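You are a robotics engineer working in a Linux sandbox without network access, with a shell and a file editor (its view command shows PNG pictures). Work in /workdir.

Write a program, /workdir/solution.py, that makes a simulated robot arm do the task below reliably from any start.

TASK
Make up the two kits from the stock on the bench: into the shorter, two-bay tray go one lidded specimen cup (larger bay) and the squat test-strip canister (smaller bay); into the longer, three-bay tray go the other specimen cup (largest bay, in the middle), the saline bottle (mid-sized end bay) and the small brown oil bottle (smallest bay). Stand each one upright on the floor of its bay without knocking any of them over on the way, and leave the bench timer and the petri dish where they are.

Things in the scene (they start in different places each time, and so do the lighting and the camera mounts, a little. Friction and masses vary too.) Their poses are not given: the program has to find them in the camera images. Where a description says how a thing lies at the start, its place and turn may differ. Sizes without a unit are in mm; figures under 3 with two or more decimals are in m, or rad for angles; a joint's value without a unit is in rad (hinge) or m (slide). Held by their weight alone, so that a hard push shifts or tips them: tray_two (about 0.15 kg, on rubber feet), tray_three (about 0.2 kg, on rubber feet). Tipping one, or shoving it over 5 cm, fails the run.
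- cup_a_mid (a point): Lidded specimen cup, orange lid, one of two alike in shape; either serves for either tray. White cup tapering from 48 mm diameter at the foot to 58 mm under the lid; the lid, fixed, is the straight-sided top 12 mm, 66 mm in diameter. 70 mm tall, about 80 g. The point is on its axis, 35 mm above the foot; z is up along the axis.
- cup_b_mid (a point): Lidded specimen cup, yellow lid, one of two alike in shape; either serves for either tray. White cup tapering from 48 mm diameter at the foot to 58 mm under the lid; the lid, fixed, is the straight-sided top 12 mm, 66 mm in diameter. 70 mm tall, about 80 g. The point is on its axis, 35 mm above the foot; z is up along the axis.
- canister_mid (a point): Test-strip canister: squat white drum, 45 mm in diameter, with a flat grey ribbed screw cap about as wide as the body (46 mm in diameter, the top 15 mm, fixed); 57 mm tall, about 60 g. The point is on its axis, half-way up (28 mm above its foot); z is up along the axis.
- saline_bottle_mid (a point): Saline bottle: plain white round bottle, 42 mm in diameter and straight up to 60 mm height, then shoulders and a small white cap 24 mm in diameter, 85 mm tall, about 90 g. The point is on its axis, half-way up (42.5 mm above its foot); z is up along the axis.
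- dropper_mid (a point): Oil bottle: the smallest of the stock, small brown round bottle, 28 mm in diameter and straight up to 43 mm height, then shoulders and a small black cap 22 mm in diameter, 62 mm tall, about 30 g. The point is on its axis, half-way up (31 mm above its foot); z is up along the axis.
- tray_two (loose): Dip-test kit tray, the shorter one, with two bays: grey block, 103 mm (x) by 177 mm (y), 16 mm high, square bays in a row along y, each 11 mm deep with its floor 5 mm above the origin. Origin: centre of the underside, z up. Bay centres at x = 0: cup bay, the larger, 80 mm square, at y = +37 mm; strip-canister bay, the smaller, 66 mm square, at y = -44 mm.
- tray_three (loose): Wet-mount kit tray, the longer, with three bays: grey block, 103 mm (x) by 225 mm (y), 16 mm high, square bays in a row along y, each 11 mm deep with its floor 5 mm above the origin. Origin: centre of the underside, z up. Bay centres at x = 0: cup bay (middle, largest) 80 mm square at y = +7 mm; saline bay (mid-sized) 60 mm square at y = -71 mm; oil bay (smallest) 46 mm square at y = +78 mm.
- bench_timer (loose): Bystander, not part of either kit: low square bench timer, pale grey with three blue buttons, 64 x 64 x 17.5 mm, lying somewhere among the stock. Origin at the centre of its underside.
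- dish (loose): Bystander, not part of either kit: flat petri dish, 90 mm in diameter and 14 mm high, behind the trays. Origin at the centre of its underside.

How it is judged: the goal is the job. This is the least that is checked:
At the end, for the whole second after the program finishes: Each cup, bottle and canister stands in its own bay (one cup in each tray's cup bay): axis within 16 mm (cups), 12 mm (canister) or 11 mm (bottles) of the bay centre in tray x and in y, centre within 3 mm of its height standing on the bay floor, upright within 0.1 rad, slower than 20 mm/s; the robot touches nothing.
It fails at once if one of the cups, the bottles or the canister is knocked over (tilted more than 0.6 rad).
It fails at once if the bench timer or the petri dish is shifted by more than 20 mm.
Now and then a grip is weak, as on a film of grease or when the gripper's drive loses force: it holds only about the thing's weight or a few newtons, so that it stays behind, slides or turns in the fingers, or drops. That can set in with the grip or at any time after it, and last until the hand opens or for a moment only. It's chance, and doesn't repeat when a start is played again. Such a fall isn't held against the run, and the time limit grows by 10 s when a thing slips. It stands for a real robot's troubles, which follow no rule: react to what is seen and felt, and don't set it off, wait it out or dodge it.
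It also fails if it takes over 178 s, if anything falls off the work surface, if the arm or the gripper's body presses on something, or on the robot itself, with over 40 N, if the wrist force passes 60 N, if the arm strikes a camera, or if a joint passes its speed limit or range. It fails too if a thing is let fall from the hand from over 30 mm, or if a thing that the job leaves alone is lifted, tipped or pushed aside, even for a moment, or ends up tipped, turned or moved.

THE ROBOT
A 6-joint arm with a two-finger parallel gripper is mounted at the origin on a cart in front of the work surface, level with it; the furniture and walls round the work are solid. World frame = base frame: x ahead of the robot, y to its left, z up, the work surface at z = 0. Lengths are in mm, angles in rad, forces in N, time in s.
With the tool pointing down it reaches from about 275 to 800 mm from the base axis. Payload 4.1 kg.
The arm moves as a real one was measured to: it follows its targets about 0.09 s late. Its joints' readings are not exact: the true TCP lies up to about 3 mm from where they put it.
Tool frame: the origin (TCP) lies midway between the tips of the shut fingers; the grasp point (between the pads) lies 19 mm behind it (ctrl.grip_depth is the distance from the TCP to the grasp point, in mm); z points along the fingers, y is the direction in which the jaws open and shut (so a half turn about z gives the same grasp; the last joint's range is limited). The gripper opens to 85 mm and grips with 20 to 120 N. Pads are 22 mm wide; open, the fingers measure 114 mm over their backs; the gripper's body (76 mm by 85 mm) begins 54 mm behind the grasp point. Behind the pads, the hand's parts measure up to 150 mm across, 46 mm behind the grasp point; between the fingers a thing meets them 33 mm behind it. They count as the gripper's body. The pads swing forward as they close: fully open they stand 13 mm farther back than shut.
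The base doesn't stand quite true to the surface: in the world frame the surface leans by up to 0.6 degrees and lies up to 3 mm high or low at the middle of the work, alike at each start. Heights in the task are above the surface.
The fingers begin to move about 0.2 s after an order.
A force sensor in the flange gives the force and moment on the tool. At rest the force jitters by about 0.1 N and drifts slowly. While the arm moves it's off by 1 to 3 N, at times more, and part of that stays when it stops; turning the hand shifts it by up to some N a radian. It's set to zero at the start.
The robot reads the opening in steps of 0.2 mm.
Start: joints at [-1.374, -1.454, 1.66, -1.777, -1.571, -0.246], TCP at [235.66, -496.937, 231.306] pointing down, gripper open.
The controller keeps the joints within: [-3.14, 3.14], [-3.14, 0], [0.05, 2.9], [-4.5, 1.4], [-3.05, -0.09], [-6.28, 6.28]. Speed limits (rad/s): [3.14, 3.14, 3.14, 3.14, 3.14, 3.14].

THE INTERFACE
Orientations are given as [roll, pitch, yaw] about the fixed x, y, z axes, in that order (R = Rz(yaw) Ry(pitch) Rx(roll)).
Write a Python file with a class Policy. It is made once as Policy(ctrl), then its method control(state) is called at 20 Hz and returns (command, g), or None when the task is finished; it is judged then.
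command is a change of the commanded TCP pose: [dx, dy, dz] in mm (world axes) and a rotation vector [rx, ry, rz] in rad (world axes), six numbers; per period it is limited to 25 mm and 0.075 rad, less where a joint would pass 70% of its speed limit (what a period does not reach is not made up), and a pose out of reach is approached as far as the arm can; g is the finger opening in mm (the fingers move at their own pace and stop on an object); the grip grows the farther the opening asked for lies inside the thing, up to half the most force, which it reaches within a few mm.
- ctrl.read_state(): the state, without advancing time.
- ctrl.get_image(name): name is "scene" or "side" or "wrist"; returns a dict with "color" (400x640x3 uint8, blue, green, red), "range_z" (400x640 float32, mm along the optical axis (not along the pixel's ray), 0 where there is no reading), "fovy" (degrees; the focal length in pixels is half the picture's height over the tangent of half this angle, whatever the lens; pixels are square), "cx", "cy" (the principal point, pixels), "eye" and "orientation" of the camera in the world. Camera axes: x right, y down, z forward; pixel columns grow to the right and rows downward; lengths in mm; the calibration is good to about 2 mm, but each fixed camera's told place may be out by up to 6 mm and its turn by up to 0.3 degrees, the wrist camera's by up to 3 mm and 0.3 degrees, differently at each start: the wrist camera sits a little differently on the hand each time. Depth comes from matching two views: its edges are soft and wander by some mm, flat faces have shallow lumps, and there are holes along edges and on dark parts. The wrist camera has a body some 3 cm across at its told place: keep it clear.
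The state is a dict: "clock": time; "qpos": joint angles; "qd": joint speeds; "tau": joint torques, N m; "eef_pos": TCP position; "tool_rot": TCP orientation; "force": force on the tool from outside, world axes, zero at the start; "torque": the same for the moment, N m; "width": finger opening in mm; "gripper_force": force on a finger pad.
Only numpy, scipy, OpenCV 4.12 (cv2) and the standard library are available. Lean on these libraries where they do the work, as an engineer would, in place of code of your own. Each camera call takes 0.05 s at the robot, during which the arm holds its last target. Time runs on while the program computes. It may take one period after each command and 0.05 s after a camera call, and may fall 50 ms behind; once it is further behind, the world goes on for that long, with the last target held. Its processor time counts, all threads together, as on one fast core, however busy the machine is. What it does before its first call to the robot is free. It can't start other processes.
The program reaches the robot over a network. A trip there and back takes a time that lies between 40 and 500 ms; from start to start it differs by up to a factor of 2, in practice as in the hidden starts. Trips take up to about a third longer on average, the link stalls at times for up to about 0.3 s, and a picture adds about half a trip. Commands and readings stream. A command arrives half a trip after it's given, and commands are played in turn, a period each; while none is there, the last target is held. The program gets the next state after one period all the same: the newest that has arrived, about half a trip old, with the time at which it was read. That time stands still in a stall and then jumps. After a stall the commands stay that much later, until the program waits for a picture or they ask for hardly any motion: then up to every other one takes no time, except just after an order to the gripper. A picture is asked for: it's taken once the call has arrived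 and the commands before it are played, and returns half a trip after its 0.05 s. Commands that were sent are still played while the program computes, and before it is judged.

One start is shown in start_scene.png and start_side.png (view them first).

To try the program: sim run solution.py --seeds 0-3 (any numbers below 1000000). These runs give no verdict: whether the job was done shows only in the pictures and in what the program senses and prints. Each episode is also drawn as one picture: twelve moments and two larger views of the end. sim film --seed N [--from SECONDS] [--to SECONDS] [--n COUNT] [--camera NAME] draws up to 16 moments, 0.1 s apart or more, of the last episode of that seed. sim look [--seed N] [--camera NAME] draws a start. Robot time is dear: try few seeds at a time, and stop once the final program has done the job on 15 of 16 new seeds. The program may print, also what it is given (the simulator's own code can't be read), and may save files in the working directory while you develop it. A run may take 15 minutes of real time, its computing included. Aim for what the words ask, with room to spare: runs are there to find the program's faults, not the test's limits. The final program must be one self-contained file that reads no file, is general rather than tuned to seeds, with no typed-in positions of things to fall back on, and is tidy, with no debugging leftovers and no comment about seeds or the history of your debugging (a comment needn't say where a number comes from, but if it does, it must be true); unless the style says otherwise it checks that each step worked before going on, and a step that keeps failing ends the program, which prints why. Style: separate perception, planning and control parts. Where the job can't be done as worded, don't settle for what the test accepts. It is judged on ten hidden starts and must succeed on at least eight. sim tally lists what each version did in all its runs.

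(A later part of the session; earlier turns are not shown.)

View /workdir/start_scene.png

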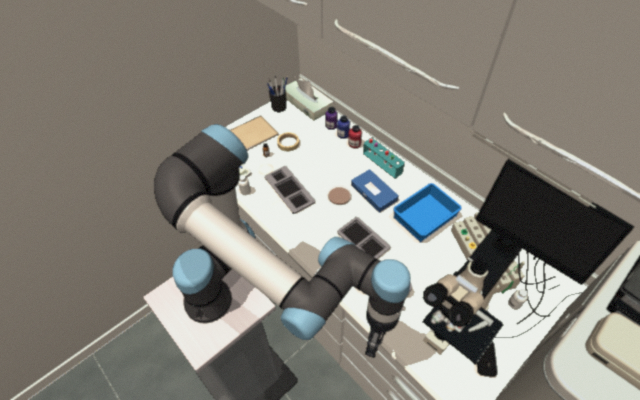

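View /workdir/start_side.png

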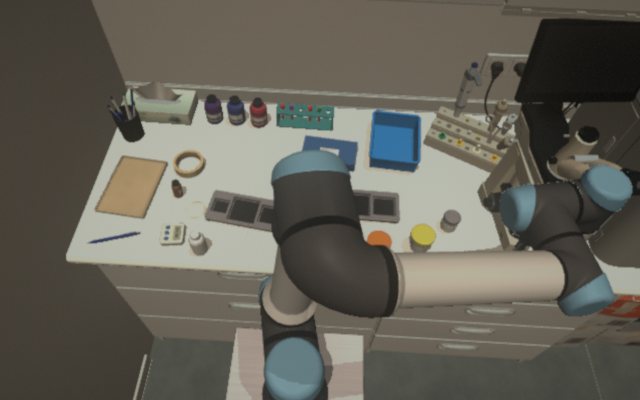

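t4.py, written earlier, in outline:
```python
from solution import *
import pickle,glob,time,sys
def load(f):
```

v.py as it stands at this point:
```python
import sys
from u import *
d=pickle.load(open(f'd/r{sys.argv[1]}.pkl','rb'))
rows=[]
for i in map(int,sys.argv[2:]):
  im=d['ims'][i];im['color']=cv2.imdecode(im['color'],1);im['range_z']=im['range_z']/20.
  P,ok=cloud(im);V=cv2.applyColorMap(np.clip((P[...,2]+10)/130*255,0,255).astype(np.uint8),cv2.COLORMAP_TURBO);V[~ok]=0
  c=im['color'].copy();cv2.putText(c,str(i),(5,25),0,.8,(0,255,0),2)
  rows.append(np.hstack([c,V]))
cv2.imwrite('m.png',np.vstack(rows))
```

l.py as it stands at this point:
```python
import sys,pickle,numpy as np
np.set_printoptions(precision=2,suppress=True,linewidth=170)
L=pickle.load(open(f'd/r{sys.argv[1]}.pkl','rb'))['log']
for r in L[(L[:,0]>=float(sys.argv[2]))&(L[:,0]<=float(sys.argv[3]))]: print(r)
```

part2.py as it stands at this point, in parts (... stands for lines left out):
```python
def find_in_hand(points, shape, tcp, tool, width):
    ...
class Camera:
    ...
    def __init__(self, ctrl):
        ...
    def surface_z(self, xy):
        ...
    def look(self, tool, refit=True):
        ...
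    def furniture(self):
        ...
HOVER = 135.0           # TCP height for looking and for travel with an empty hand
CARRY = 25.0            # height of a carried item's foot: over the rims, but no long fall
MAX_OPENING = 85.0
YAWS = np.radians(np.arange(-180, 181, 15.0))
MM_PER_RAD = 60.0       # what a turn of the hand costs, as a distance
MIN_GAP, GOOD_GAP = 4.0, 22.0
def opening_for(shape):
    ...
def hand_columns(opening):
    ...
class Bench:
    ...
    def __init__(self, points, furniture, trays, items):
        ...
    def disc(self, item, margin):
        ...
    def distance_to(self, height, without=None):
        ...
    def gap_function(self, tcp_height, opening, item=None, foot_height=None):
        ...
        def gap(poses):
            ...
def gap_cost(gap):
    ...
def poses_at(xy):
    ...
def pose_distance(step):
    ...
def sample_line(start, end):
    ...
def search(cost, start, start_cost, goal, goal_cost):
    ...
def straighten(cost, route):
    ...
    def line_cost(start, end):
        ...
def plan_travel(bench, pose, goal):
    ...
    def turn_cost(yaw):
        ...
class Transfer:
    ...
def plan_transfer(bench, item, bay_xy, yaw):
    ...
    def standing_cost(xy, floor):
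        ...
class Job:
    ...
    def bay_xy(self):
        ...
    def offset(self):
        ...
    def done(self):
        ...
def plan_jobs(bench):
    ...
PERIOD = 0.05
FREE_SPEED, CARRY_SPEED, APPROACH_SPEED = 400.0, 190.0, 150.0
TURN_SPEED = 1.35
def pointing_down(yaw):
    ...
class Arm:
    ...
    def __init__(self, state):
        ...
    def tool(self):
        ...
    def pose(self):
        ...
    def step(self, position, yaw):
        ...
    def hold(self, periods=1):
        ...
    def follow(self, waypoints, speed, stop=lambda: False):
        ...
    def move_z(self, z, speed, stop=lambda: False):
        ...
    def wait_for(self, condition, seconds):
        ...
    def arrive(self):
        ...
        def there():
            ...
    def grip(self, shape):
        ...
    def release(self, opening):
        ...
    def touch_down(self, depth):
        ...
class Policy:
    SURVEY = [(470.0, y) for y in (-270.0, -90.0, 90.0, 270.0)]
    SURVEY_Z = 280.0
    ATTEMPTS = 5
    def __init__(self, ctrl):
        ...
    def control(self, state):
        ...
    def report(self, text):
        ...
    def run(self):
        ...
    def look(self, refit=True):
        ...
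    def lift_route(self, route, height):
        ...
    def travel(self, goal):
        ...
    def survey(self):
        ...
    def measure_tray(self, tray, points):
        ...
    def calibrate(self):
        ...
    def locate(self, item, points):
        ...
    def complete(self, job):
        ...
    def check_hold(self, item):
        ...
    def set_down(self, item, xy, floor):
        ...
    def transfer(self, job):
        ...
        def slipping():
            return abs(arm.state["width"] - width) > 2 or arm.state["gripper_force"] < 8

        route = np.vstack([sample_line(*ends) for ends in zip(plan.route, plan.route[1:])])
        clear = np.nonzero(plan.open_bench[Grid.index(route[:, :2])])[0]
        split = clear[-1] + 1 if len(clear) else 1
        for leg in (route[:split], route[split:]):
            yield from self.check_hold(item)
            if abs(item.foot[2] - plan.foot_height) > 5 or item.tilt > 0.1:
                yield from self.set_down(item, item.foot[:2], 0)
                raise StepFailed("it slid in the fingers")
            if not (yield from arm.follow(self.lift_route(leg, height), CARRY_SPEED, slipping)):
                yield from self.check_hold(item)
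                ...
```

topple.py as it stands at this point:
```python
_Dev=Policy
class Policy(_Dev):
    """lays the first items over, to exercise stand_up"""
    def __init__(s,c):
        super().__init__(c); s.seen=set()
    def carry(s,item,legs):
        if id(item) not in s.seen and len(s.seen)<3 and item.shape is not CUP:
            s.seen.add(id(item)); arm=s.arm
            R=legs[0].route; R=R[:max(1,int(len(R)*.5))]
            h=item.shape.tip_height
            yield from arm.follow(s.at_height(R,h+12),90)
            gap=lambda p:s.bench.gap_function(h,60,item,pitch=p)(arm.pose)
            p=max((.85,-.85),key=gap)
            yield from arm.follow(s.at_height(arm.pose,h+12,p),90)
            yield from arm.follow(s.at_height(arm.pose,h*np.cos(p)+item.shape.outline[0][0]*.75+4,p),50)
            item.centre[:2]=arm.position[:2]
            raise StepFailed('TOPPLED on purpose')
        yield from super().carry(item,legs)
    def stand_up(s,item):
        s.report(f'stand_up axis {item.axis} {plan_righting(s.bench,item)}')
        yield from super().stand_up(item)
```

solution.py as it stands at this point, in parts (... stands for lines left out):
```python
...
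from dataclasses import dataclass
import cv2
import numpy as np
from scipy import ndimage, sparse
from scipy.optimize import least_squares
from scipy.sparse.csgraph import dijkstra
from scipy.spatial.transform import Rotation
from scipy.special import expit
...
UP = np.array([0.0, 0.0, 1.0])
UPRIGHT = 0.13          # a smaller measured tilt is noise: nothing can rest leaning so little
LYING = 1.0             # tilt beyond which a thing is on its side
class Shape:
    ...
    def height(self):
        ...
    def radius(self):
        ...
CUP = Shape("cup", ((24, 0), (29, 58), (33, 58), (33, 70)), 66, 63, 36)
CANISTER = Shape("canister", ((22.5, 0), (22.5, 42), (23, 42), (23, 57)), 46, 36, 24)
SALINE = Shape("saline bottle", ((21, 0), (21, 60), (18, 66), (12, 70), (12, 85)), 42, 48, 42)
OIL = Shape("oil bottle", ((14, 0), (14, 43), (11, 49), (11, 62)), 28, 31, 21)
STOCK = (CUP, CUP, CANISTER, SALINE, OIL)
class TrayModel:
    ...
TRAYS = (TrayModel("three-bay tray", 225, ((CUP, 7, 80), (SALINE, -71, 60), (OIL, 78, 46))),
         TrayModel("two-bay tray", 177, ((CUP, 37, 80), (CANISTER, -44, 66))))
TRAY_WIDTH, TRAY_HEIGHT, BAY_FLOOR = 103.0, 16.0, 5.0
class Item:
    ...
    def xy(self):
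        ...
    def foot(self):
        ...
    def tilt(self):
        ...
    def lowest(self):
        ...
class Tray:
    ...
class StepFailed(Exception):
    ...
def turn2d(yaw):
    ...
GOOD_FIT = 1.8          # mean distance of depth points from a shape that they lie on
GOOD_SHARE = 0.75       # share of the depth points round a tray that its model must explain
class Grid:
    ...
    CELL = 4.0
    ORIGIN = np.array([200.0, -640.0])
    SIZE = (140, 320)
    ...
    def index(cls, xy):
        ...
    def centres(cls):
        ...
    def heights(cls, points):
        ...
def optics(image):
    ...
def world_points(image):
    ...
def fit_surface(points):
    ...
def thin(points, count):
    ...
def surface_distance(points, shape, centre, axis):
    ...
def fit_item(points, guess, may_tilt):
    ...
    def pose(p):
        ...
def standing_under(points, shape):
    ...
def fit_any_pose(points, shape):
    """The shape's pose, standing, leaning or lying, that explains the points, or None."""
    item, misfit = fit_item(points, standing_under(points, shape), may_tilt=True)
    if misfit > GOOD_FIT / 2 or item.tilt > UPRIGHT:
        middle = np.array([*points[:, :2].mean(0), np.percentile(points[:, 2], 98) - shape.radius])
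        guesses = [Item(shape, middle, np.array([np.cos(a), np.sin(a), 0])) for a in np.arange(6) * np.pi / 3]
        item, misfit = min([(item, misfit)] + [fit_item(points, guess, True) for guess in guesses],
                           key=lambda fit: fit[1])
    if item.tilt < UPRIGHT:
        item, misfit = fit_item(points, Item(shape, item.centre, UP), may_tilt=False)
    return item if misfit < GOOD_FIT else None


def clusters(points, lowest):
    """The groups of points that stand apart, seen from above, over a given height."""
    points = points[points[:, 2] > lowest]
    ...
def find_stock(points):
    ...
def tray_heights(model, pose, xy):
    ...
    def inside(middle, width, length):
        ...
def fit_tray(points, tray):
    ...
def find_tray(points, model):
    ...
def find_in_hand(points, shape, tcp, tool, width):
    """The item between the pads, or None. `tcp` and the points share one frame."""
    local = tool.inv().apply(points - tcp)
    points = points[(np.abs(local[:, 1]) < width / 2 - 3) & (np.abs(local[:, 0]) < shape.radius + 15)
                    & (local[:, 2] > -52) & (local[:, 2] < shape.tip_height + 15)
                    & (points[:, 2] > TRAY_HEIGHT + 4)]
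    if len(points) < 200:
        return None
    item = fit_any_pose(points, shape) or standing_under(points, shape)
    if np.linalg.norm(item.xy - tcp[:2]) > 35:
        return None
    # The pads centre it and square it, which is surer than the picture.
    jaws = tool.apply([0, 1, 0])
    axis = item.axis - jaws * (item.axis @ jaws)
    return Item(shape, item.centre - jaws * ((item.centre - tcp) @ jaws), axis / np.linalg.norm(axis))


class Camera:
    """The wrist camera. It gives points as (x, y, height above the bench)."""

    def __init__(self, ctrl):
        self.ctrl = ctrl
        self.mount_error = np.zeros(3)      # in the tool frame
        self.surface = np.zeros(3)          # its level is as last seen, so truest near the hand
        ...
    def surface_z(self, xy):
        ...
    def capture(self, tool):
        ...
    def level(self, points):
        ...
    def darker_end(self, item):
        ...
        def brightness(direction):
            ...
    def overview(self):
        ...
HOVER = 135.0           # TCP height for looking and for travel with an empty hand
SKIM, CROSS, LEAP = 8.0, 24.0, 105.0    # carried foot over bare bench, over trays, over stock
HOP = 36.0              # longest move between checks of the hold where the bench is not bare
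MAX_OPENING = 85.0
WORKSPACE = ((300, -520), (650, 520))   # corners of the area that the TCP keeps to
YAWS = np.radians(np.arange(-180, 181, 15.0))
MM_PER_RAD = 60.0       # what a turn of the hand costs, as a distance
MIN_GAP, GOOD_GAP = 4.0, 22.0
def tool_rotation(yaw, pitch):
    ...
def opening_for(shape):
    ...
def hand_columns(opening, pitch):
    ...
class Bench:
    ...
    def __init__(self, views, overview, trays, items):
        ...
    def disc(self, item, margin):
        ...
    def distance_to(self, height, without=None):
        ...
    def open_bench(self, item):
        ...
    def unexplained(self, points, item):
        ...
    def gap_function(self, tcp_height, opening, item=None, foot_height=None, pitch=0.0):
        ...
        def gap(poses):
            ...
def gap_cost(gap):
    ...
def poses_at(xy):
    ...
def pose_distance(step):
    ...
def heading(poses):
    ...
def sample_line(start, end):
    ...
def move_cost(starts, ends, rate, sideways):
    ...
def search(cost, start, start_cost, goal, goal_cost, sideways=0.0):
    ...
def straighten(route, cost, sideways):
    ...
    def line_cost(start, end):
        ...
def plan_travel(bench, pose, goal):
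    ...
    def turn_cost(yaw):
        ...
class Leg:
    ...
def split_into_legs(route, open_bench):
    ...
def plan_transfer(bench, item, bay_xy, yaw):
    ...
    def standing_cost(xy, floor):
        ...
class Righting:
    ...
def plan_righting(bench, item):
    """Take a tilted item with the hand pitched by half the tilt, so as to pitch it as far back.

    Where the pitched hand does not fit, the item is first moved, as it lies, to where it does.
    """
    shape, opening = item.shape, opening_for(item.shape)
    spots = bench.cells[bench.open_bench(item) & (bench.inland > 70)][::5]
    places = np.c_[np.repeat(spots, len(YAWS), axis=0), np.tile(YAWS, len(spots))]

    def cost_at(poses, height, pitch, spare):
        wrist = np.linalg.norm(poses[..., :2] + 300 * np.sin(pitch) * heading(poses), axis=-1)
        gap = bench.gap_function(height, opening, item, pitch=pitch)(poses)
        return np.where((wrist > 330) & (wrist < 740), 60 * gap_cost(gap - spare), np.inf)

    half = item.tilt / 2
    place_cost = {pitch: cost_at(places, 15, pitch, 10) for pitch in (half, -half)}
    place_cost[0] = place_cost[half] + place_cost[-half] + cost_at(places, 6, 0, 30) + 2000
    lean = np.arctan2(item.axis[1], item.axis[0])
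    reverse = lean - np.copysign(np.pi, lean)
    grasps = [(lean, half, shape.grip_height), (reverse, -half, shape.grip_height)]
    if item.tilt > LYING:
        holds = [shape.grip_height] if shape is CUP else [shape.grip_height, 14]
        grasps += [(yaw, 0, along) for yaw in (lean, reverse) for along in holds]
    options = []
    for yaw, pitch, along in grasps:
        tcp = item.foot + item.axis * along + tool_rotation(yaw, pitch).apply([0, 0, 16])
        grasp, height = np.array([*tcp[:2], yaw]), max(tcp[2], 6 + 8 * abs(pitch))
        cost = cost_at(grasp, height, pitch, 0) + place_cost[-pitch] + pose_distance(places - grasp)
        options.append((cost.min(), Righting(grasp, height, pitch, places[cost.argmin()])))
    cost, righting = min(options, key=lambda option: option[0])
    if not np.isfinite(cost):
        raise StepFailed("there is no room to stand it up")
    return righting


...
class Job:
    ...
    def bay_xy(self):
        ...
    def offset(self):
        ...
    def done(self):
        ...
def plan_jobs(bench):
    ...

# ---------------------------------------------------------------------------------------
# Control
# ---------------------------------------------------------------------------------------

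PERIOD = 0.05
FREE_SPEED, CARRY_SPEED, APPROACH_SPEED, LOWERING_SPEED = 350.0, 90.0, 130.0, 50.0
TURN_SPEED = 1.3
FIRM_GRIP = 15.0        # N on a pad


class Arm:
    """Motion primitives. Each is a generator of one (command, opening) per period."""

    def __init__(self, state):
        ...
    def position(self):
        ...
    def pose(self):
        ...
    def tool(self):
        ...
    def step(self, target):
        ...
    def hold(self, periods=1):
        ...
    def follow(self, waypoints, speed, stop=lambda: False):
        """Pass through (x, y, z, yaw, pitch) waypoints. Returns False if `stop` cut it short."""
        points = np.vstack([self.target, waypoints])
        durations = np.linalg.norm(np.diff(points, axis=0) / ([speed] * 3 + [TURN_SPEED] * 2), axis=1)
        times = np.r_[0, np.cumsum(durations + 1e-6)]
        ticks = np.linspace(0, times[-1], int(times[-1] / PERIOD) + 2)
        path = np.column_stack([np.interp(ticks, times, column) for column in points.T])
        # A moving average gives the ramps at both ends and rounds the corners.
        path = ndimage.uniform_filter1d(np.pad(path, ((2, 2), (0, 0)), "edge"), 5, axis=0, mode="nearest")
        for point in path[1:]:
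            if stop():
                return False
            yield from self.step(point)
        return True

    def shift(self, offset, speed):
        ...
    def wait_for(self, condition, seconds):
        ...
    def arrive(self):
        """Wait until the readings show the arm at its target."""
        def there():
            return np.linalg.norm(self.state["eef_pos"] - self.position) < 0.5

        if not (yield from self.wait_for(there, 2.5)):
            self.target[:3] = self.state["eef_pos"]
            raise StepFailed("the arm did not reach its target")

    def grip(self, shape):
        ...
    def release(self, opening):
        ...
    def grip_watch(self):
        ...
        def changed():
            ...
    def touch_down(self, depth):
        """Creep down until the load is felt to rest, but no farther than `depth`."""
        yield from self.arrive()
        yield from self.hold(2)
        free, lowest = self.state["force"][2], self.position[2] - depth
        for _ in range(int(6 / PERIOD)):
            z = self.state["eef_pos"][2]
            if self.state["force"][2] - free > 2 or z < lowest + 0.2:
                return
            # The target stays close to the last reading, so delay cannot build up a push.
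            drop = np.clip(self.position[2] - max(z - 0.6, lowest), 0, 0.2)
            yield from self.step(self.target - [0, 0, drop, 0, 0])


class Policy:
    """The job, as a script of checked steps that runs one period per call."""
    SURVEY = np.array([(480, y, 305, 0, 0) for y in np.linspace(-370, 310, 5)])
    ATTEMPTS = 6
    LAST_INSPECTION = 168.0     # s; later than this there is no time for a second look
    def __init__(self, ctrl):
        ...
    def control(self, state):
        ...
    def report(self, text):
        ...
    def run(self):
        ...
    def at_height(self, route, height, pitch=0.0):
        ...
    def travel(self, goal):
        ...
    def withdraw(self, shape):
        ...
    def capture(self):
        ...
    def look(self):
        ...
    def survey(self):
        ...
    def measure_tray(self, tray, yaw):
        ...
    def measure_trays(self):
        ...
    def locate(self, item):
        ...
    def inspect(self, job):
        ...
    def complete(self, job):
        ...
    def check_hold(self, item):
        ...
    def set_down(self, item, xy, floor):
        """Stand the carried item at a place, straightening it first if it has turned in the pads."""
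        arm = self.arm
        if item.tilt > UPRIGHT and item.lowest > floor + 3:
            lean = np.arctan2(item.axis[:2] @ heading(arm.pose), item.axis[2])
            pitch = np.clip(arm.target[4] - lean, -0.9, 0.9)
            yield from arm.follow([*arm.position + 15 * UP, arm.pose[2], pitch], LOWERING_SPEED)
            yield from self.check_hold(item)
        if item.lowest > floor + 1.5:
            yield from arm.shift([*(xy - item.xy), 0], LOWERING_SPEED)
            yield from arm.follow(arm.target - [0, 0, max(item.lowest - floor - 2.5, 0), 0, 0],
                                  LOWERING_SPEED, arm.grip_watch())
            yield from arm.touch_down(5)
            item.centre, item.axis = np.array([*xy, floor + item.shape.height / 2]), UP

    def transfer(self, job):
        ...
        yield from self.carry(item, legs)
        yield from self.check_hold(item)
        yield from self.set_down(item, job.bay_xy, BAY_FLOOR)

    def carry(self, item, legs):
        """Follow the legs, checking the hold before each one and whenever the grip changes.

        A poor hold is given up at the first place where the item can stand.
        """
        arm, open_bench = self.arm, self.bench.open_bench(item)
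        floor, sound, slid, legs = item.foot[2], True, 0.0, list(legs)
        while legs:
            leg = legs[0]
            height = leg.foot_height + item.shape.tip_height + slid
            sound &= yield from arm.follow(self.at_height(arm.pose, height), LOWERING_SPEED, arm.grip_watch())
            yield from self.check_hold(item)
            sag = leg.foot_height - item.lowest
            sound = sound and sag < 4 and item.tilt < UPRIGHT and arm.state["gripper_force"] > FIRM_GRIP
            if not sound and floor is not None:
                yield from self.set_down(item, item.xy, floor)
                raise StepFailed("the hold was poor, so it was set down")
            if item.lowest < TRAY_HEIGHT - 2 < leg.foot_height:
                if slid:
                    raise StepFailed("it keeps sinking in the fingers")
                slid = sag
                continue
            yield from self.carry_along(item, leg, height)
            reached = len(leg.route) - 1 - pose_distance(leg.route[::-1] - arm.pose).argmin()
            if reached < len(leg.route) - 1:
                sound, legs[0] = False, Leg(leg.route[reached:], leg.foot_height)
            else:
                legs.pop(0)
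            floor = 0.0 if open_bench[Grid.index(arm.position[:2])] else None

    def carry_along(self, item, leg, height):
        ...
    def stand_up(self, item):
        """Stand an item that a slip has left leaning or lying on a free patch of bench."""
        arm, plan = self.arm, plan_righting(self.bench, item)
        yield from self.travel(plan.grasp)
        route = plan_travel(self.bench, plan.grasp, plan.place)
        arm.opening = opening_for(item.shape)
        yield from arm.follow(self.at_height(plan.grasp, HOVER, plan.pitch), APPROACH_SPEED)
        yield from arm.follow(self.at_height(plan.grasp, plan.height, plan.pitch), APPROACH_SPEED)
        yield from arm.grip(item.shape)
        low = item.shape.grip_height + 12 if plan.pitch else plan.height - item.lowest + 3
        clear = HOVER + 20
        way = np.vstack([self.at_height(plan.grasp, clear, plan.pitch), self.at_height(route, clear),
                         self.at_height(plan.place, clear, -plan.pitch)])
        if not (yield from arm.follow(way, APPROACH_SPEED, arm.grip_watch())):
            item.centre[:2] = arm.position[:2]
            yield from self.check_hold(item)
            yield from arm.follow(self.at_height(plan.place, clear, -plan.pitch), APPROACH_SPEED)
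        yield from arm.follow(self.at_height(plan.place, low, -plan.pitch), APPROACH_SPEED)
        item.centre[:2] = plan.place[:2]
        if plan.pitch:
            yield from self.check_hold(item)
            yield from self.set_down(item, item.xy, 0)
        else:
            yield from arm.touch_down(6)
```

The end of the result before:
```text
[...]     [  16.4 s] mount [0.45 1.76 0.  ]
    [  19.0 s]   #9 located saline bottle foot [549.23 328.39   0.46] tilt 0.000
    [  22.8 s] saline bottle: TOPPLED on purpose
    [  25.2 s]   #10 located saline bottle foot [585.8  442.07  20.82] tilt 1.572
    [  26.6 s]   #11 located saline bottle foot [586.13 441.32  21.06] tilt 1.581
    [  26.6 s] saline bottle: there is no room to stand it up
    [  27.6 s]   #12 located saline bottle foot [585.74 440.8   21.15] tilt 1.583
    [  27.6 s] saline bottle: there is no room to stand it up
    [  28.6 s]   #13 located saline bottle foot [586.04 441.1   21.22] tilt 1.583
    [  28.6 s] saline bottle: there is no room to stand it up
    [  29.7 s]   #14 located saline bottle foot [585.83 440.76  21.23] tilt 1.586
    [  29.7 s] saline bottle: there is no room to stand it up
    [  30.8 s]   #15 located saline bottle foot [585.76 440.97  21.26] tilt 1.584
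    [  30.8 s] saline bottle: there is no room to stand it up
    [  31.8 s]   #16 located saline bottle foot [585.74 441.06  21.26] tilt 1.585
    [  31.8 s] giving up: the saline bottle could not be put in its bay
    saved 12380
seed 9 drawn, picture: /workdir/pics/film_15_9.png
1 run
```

```bash
cd /workdir; cat > t5.py <<'E'
from t4 import *
d=load('d/r12380.pkl');b=bench_of(d);c=Camera(None)
P=world_points(d['ims'][11]);c.surface=fit_surface(P);P=c.level(P)
it=[i for i in b.items if i.shape is SALINE][0]
for g in clusters(b.unexplained(P[P[:,2]<115],it),19):
    f=fit_any_pose(g,SALINE)
    if f: it.centre,it.axis=f.centre,f.axis;print(f.centre,f.axis)
y=np.arctan2(it.axis[1],it.axis[0])
for al in (14,48):
  for p,h in ((0,6),(.78,12),(-.78,12)):
    print(al,p,b.gap_function(h,66,it,pitch=p)(np.array([[*(it.foot+al*it.axis)[:2],y],[*(it.foot+al*it.axis)[:2],y+np.pi]])))
try: print(plan_righting(b,it))
except Exception as e: print(e)
for xy in ((420,0),(400,300),(520,-300)):
  for a in np.arange(6):
    it.centre=np.r_[xy,21.];it.axis=np.array([np.cos(a),np.sin(a),0])
    try: print(xy,a,plan_righting(b,it))
    except Exception as e: print(xy,a,e)
E
python3 t5.py; python3 v.py 12380 11; cp m.png m2.png; python3 v.py 23711 25 26 37;  python3 l.py 23711 94.3 96.8
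```

View /workdir/m.png

View /workdir/m2.png

```text
[544.20445325 442.64632669  20.44463548] [-0.99697556  0.07643669 -0.01404166]
[643.46756678 425.66055496   3.79581966] [-0.98969386 -0.1429447  -0.00853663]
14 0 [ -6.2124004 -29.       ]
14 0.78 [-42. -82.]
14 -0.78 [-82. -42.]
48 0 [-7. -7.]
48 0.78 [-21.224802 -82.      ]
48 -0.78 [-82.       -21.224802]
there is no room to stand it up
(420, 0) 0 there is no room to stand it up
(420, 0) 1 there is no room to stand it up
(420, 0) 2 Righting(grasp=array([422.4193564 ,  -5.28639018,   2.        ]), height=12.283185307179586, pitch=0.7853981633974483, place=array([406.        ,  -2.        ,   1.83259571]))
(420, 0) 3 there is no room to stand it up
(420, 0) 4 there is no room to stand it up
(420, 0) 5 Righting(grasp=array([418.35087074,   5.57490621,   1.85840735]), height=12.283185307179586, pitch=-0.7853981633974483, place=array([390.       ,  -6.       ,   2.0943951]))
(400, 300) 0 there is no room to stand it up
(400, 300) 1 there is no room to stand it up
(400, 300) 2 there is no room to stand it up
(400, 300) 3 there is no room to stand it up
(400, 300) 4 there is no room to stand it up
(400, 300) 5 Righting(grasp=array([398.35087074, 305.57490621,   1.85840735]), height=12.283185307179586, pitch=-0.7853981633974483, place=array([390.       ,  -6.       ,   2.0943951]))
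(520, -300) 0 there is no room to stand it up
(520, -300) 1 Righting(grasp=array([ 516.85883989, -304.89206702,    1.        ]), height=12.283185307179586, pitch=0.7853981633974483, place=array([ 534., -302.,    0.]))
(520, -300) 2 Righting(grasp=array([ 522.4193564 , -305.28639018,   -1.14159265]), height=12.283185307179586, pitch=-0.7853981633974483, place=array([ 486.        , -310.        ,    0.78539816]))
(520, -300) 3 Righting(grasp=array([ 5.25755528e+02, -3.00820431e+02, -1.41592654e-01]), height=12.283185307179586, pitch=-0.7853981633974483, place=array([ 486.        , -310.        ,    0.78539816]))
(520, -300) 4 there is no room to stand it up
(520, -300) 5 there is no room to stand it up
[ 94.3  493.51 227.04  63.02  -1.18   1.72  -0.85  62.39  65.43 498.61 227.54  63.1   56.  ]
[ 94.37 493.51 227.03  63.    -1.06   1.7   -0.91  62.39  60.   501.96 227.88  63.09  56.  ]
[ 94.42 493.73 227.06  63.01  -1.05   2.14  -0.77  62.39  60.   506.15 228.3   63.08  56.  ]
[ 94.45 494.07 227.08  63.01  -1.42   1.42  -0.72  62.39  60.   510.34 228.73  63.07  56.  ]
[ 94.5  495.06 227.2   63.01  -1.63   1.88  -1.3   62.39  60.   514.53 229.15  63.06  56.  ]
[ 94.56 497.32 227.44  63.03  -1.4    1.55  -0.97  62.39  60.   517.88 229.49  63.05  56.  ]
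[ 94.6  499.65 227.68  62.99  -1.84   1.58  -0.93  62.39  60.   520.39 229.74  63.04  56.  ]
[ 94.66 503.85 228.1   63.02  -1.45   1.82  -0.88  62.39  60.   522.07 229.91  63.03  56.  ]
[ 94.72 508.62 228.58  63.05  -0.91   2.22  -0.38  62.39  60.   522.9  230.    63.03  56.  ]
[ 94.77 512.71 228.98  63.05  -1.08   1.6   -0.02  62.39  60.   522.9  230.    63.03  56.  ]
[ 94.81 515.77 229.29  63.06  -0.94   1.39  -0.09  65.62   0.03 522.9  230.    63.03  56.  ]
[ 94.86 518.73 229.55  63.03  -1.     0.69  -0.65  65.62   0.13 522.9  230.    63.03  56.  ]
[ 94.91 520.85 229.77  63.04  -1.78   0.92   0.    65.79   0.29 522.9  230.    63.03  56.  ]
[ 94.97 522.29 229.93  63.    -0.71   0.98   0.1   65.96   0.18 522.87 229.7   63.03  56.  ]
[ 95.43 523.04 230.17  63.76  -6.66   1.19  13.03  60.69  61.55 522.84 229.4   63.03  56.  ]
[ 95.47 523.04 230.19  63.75  -6.63   1.29  13.14  60.69  61.55 522.81 229.1   63.03  56.  ]
[ 95.52 523.03 230.18  63.74  -6.57   1.24  13.27  60.69  61.55 522.77 228.8   63.03  56.  ]
[ 95.6  523.02 230.09  63.75  -6.66   1.37  12.93  60.69  61.59 522.74 228.49  63.03  56.  ]
[ 95.64 523.   229.93  63.75  -7.09   1.51  12.66  60.69  61.64 522.74 228.49  62.99  56.  ]
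[ 95.69 522.98 229.67  63.74  -6.69   2.08  12.29  60.69  61.7  522.74 228.49  62.96  56.  ]
[ 95.75 522.96 229.36  63.75  -6.16   2.14  12.38  60.69  61.79 522.74 228.49  62.92  56.  ]
[ 95.8  522.94 229.11  63.75  -6.35   2.45  12.27  60.69  61.87 522.74 228.49  62.88  56.  ]
[ 95.83 522.91 228.95  63.72  -5.77   2.44  12.13  60.69  61.92 522.74 228.49  62.84  56.  ]
[ 95.9  522.92 228.81  63.72  -6.09   2.78  12.67  60.69  62.02 522.74 228.49  62.84  56.  ]
[ 95.95 522.93 228.79  63.7   -6.36   2.61  13.07  60.69  62.07 522.74 228.49  62.84  56.  ]
[ 95.99 522.94 228.79  63.71  -6.19   2.83  13.32  60.69  62.13 522.74 228.49  62.84  56.  ]
[ 96.03 522.94 228.78  63.68  -6.65   2.56  13.86  60.69  62.17 522.74 228.49  62.84  56.  ]
[ 96.09 522.95 228.82  63.68  -6.6    2.6   13.86  60.69  62.21 522.74 228.49  62.84  56.  ]
[ 96.13 522.93 228.81  63.65  -6.72   2.77  14.08  60.69  62.21 522.74 228.49  62.84  56.  ]
[ 96.19 522.95 228.81  63.66  -6.68   2.54  14.03  60.69  62.21 522.74 228.49  62.84  56.  ]
[ 96.25 522.95 228.82  63.66  -6.55   2.57  14.03  60.69  62.21 522.74 228.49  62.84  56.  ]
[ 96.28 522.94 228.83  63.67  -6.61   2.61  13.81  60.69  62.21 522.74 228.49  62.84  56.  ]
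[ 96.35 522.95 228.8   63.67  -6.95   2.66  14.19  60.69  62.21 522.74 228.49  62.84  56.  ]
[ 96.4  522.96 228.8   63.66  -6.81   2.69  13.99  60.69  62.21 522.74 228.49  62.84  56.  ]
[ 96.45 522.94 228.81  63.66  -6.7    2.47  14.2   60.69  62.21 522.74 228.49  62.84  56.  ]
[ 96.48 522.93 228.82  63.65  -6.48   2.62  14.01  60.69  62.21 522.74 228.49  62.84  56.  ]
[ 96.54 522.94 228.82  63.66  -6.85   2.3   13.96  60.69  62.21 522.74 228.49  62.84  56.  ]
[ 96.6  522.94 228.82  63.67  -6.78   2.39  14.33  60.69  62.2  522.74 228.49  62.84  56.  ]
[ 96.65 522.96 228.82  63.67  -6.8    2.6   13.92  60.69  62.2  522.74 228.49  62.84  56.  ]
[ 96.69 522.94 228.81  63.66  -6.49   2.73  14.24  60.69  62.2  522.74 228.49  62.84  56.  ]
[ 96.73 522.95 228.81  63.68  -6.72   2.66  14.1   60.69  62.2  522.74 228.49  62.84  56.  ]
[ 96.78 522.95 228.8   63.67  -6.62   2.91  14.15  60.69  62.21 522.74 228.49  62.84  56.  ]
```

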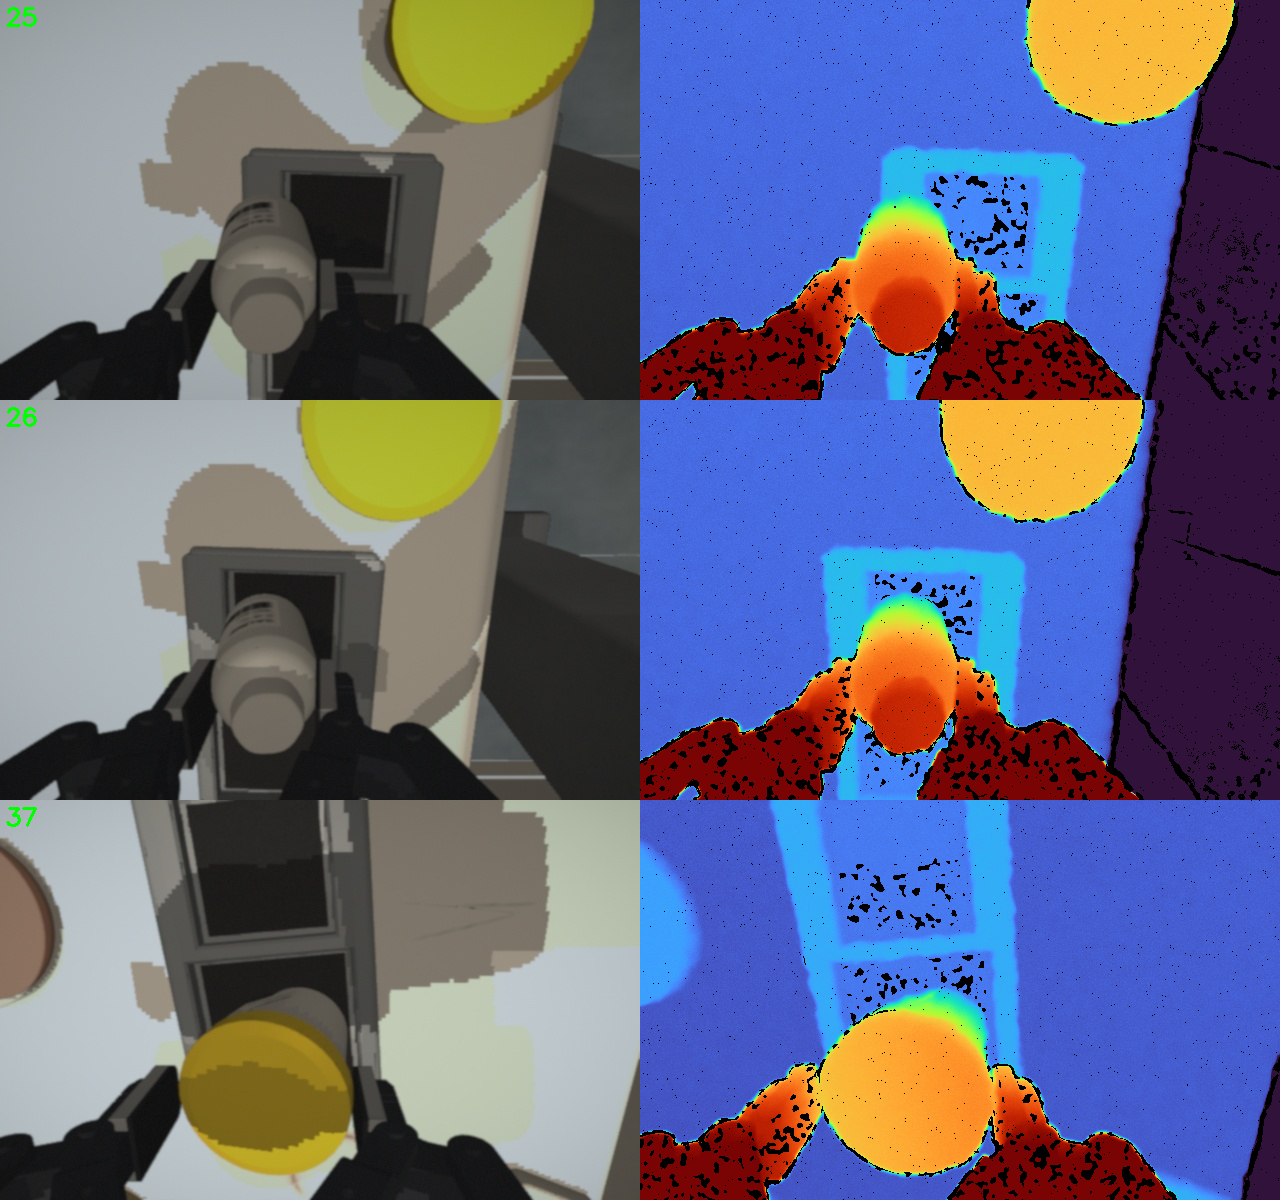

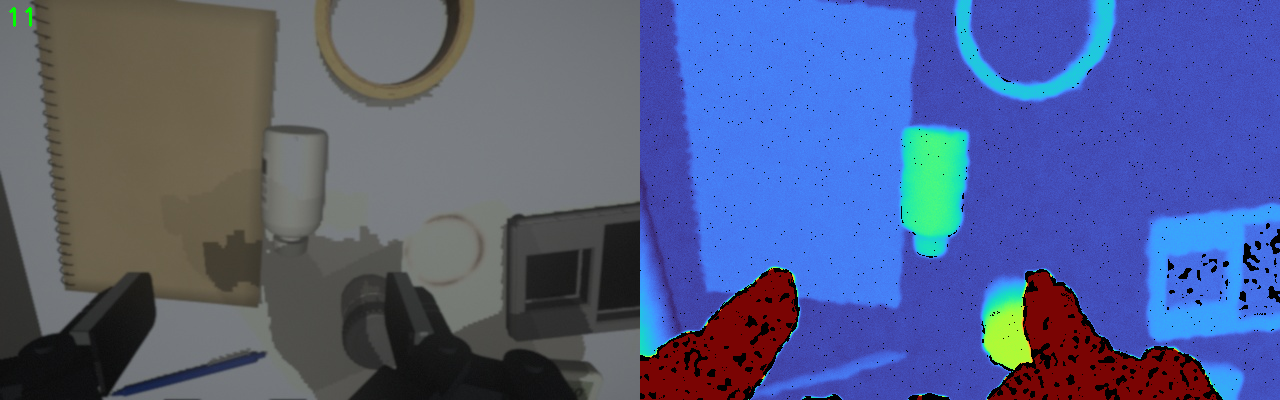

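```bash
cd /workdir; python3 - <<'E'
s=open('solution.py').read()
def rep(a,b):
    global s
    assert s.count(a)==1,a
    s=s.replace(a,b)
def between(a,b,new):
    global s
    i=s.index(a); j=s.index(b,i) if b else len(s)
    s=s[:i]+new+s[j:]
between("    # The pads centre it","class Camera",'''    if item.tilt < UPRIGHT:
        # The pads centre it, which is surer than the picture.
        jaws = tool.apply([0, 1, 0])
        item.centre = item.centre - jaws * ((item.centre - tcp) @ jaws)
    return item


''')
between("    half = item.tilt / 2","    cost, righting = ",'''    lean = np.arctan2(item.axis[1], item.axis[0])
    options = []
    for yaw, half in ((lean, item.tilt / 2), (lean - np.copysign(np.pi, lean), -item.tilt / 2)):
        # Each way is (pitch, where along the item it is held, cost of each place).
        ways = [(half, shape.grip_height, cost_at(places, shape.grip_height - 12, -half, 8))]
        if item.tilt > LYING:
            detour = 2000 + cost_at(places, 12, half, 8) + cost_at(places, 6, 0, 20)
            holds = [shape.grip_height] if shape is CUP else [shape.grip_height, 14]
            ways += [(0.0, along, detour) for along in holds]
        for pitch, along, place_cost in ways:
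            tcp = item.foot + item.axis * along + tool_rotation(yaw, pitch).apply([0, 0, 16])
            grasp, height = np.array([*tcp[:2], yaw]), max(tcp[2], 6 + 8 * abs(pitch))
            cost = cost_at(grasp, height, pitch, 0) + place_cost + pose_distance(places - grasp)
            options.append((cost.min(), Righting(grasp, height, pitch, places[cost.argmin()])))
''')
rep("TURN_SPEED = 1.3\n","YAW_SPEED, PITCH_SPEED = 1.3, 0.8\n")
rep("([speed] * 3 + [TURN_SPEED] * 2)","(speed, speed, speed, YAW_SPEED, PITCH_SPEED)")
rep('''"""Wait until the readings show the arm at its target."""
        def there():
            return np.linalg.norm(self.state["eef_pos"] - self.position) < 0.5
''','''"""Wait until the readings show the arm at rest at its target."""
        def there():
            return (np.linalg.norm(self.state["eef_pos"] - self.position) < 2
                    and np.abs(self.state["qd"]).max() < 0.01)
''')
between("        free, lowest = ","class Policy",'''        free, lowest = self.state["force"][2], self.position[2] - depth
        offset = self.position[2] - self.state["eef_pos"][2]
        for _ in range(int(6 / PERIOD)):
            z = self.state["eef_pos"][2] + offset
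            if self.state["force"][2] - free > 2 or z < lowest + 0.2:
                return
            # The target stays close to the last reading, so delay cannot build up a push.
            drop = np.clip(self.position[2] - max(z - 0.6, lowest), 0, 0.2)
            yield from self.step(self.target - [0, 0, drop, 0, 0])


''')
between("        if item.tilt > UPRIGHT and item.lowest","            yield from arm.follow([*arm.position + 15",'''        lean = np.arctan2(item.axis[:2] @ heading(arm.pose), item.axis[2])
        if abs(lean) > UPRIGHT and item.lowest > floor + 3:
            pitch = np.clip(arm.target[4] - lean, -0.9, 0.9)
''')
rep("arm.shift([*(xy - item.xy), 0]","arm.shift([*(xy - item.foot[:2]), 0]")
rep("self.set_down(item, item.xy, floor)","self.set_down(item, item.foot[:2], floor)")
rep("self.set_down(item, item.xy, 0)","self.set_down(item, item.foot[:2], 0)")
between("            if item.lowest < TRAY_HEIGHT - 2","            yield from self.carry_along",'''            if sag > 4 and not slid:
                slid = sag
                continue
            if item.lowest < TRAY_HEIGHT - 2 < leg.foot_height:
                raise StepFailed("it keeps sinking in the fingers")
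''')
rep('''        A poor hold is given up at the first place where the item can stand.
''','''        A poor hold is given up at the first place where the item can stand;
        until then the hand rises by as much as the item has slid.
''')
open('solution.py','w').write(s)
E
python3 t5.py | tail -18 | cut -c1-200
sed -i 's/R=R\[:max(1,int(len(R)\*.5))\]/R=R[:max(1,int(len(R)*.6))]/; s/arm.follow(s.at_height(arm.pose,h\*np.cos(p)+item.shape.outline\[0\]\[0\]\*.75+4,p),50)/arm.follow(s.at_height(arm.pose,h*np.cos(p)+item.shape.outline[0][0]*.75+3,p),50)/' topple.py
cat solution.py devtail.py topple.py > devt.py; sim run devt.py --seeds 4
```

```text
(420, 0) 0 there is no room to stand it up
(420, 0) 1 there is no room to stand it up
(420, 0) 2 Righting(grasp=array([422.4193564 ,  -5.28639018,   2.        ]), height=12.283185307179586, pitch=0.7853981633974483, place=array([426.       ,  -2.       ,   2.0943951]))
(420, 0) 3 there is no room to stand it up
(420, 0) 4 Righting(grasp=array([438.62884319,  21.56887112,   0.85840735]), height=6.0, pitch=0.0, place=array([390.        ,  54.        ,   3.14159265]))
(420, 0) 5 Righting(grasp=array([418.35087074,   5.57490621,   1.85840735]), height=12.283185307179586, pitch=-0.7853981633974483, place=array([418.        ,   2.        ,   1.83259571]))
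(400, 300) 0 there is no room to stand it up
(400, 300) 1 there is no room to stand it up
(400, 300) 2 Righting(grasp=array([397.7111924 , 305.00113585,  -1.14159265]), height=6.0, pitch=0.0, place=array([390.        ,  54.        ,  -2.87979327]))
(400, 300) 3 there is no room to stand it up
(400, 300) 4 there is no room to stand it up
(400, 300) 5 Righting(grasp=array([398.35087074, 305.57490621,   1.85840735]), height=12.283185307179586, pitch=-0.7853981633974483, place=array([394.        , 298.        ,   2.87979327]))
(520, -300) 0 Righting(grasp=array([ 491.5       , -300.        ,   -3.14159265]), height=6.0, pitch=0.0, place=array([ 514.       , -286.       ,   -2.0943951]))
(520, -300) 1 Righting(grasp=array([ 516.85883989, -304.89206702,    1.        ]), height=12.283185307179586, pitch=0.7853981633974483, place=array([ 526.        , -270.        ,    0.78539816]))
(520, -300) 2 Righting(grasp=array([ 522.4193564 , -305.28639018,   -1.14159265]), height=12.283185307179586, pitch=-0.7853981633974483, place=array([ 538.       , -230.       ,   -2.0943951]))
(520, -300) 3 Righting(grasp=array([ 5.25755528e+02, -3.00820431e+02, -1.41592654e-01]), height=12.283185307179586, pitch=-0.7853981633974483, place=array([ 490.        , -302.        ,    0.78539816]
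(520, -300) 4 Righting(grasp=array([ 538.62884319, -278.43112888,    0.85840735]), height=6.0, pitch=0.0, place=array([ 5.50000000e+02, -2.70000000e+02, -2.61799388e-01]))
(520, -300) 5 Righting(grasp=array([ 511.91562771, -272.67065817,    1.85840735]), height=6.0, pitch=0.0, place=array([ 5.50000000e+02, -2.70000000e+02, -2.61799388e-01]))
seed 4: ran (95.78 s, 8.17 s of it while the program computed)
  peaks (forces smoothed over 0.04 s; joint_speed as a share of its limit): {'wrist_N': 10.1, 'joint_speed': 0.56}
  printed:
    [   7.5 s] trays [array([533.74, -94.31,   6.19]), array([533.64, 179.39,   6.17])] items [('cup', array([ 383.83, -330.14])), ('cup', array([ 376.73, -191.57])), ('can', array([543.93, 394.83])), ('sal', array([426.24, 221.3 ])), ('oil', array([452.53, 378.73]))]
    [  17.2 s] mount [0.02 0.4  0.  ]
    [  19.7 s]   #9 located saline bottle foot [426.08 222.44   0.09] tilt 0.000
    [  23.8 s] saline bottle: TOPPLED on purpose
    [  26.7 s]   #10 located saline bottle foot [444.45 220.9   20.76] tilt 1.585
    [  27.6 s]   #11 located saline bottle foot [443.57 219.86  21.34] tilt 1.600
    [  27.6 s] stand_up axis [-1.   -0.03 -0.03] Righting(grasp=array([429.58, 219.48,   0.03]), height=6.0, pitch=0.0, place=array([402.  , 146.  ,  -0.52]))
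    [  41.9 s]   #12 located saline bottle foot [415.54 138.22  21.06] tilt 1.594
    [  42.9 s]   #13 located saline bottle foot [415.52 138.92  21.05] tilt 1.591
    [  42.9 s] stand_up axis [-0.87  0.49 -0.02] Righting(grasp=array([403.35, 145.84,   2.62]), height=6.0, pitch=0.0, place=array([402.  , 146.  ,   2.62]))
    [  56.6 s]   #14 located saline bottle foot [414.17 139.59  21.06] tilt 1.594
    [  57.7 s]   #15 located saline bottle foot [413.7  139.91  21.22] tilt 1.598
    [  57.7 s] stand_up axis [-0.87  0.5  -0.03] Righting(grasp=array([401.56, 146.86,   2.62]), height=6.0, pitch=0.0, place=array([402.  , 146.  ,   2.62]))
    [  68.6 s]   #16 located saline bottle foot [414.92 139.15  21.04] tilt 1.597
    [  69.6 s]   #17 located saline bottle foot [414.43 139.58  21.14] tilt 1.599
    [  69.6 s] stand_up axis [-0.87  0.49 -0.03] Righting(grasp=array([402.27, 146.5 ,   2.62]), height=6.0, pitch=0.0, place=array([402.  , 146.  ,   2.62]))
    [  81.0 s]   #18 located saline bottle foot [415.   138.61  20.86] tilt 1.592
    [  82.1 s]   #19 located saline bottle foot [415.12 139.39  21.18] tilt 1.597
    [  82.1 s] stand_up axis [-0.87  0.5  -0.03] Righting(grasp=array([402.96, 146.32,   2.62]), height=6.0, pitch=0.0, place=array([402.  , 146.  ,   2.62]))
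    [  93.2 s]   #20 located saline bottle foot [415.   139.58  20.86] tilt 1.590
    [  94.2 s]   #21 located saline bottle foot [414.41 139.89  21.17] tilt 1.597
    [  94.2 s] giving up: the saline bottle could not be put in its bay
    saved 97447
seed 4 drawn, picture: /workdir/pics/film_16_4.png
1 run
```

```bash
cd /workdir; python3 - <<'E'
s=open('solution.py').read()
def rep(a,b):
    global s
    assert s.count(a)==1,a
    s=s.replace(a,b)
def between(a,b,new):
    global s
    i=s.index(a); j=s.index(b,i) if b else len(s)
    s=s[:i]+new+s[j:]
rep("(wrist > 330) & (wrist < 740)","(wrist > 320 + spare) & (wrist < 750 - spare)")
between("            detour = 2000","        for pitch, along, place_cost",'''            for along in [shape.grip_height] if shape is CUP else [shape.grip_height, 14]:
                regrasps = places.copy()
                regrasps[:, :2] += np.sign(half) * (shape.grip_height - 11 - along) * heading(places)
                ways.append((0.0, along, 2000 + cost_at(places, 6, 0, 15) + cost_at(regrasps, 12, half, 10)))
''')
rep("arm.follow(way, APPROACH_SPEED,","arm.follow(way, 1.5 * APPROACH_SPEED,")
open('solution.py','w').write(s)
E
cat solution.py devtail.py topple.py > devt.py; sim run devt.py --seeds 4 | grep -v "held.*tilt 0.000 w .* f [56]. yaw"
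```

```text
seed 4: stopped at 25.71 s: the arm or the gripper's body pressed on something with over 40 N (25.71 s, 2.82 s of it while the program computed)
  peaks (forces smoothed over 0.04 s; joint_speed as a share of its limit): {'wrist_N': 7.48, 'joint_speed': 0.69}
  printed:
    [   7.4 s] trays [array([533.83, -94.52,  -0.09]), array([533.49, 179.37,   6.17])] items [('cup', array([ 385.18, -331.7 ])), ('cup', array([ 377.  , -191.41])), ('can', array([543.57, 394.66])), ('sal', array([426.21, 221.23])), ('oil', array([452.87, 378.25]))]
    [  17.2 s] mount [0.05 0.47 0.  ]
    [  19.6 s]   #9 located saline bottle foot [426.18 222.59   0.02] tilt 0.000
seed 4 drawn, picture: /workdir/pics/film_17_4.png
1 run
```

View /workdir/pics/film_17_4.png

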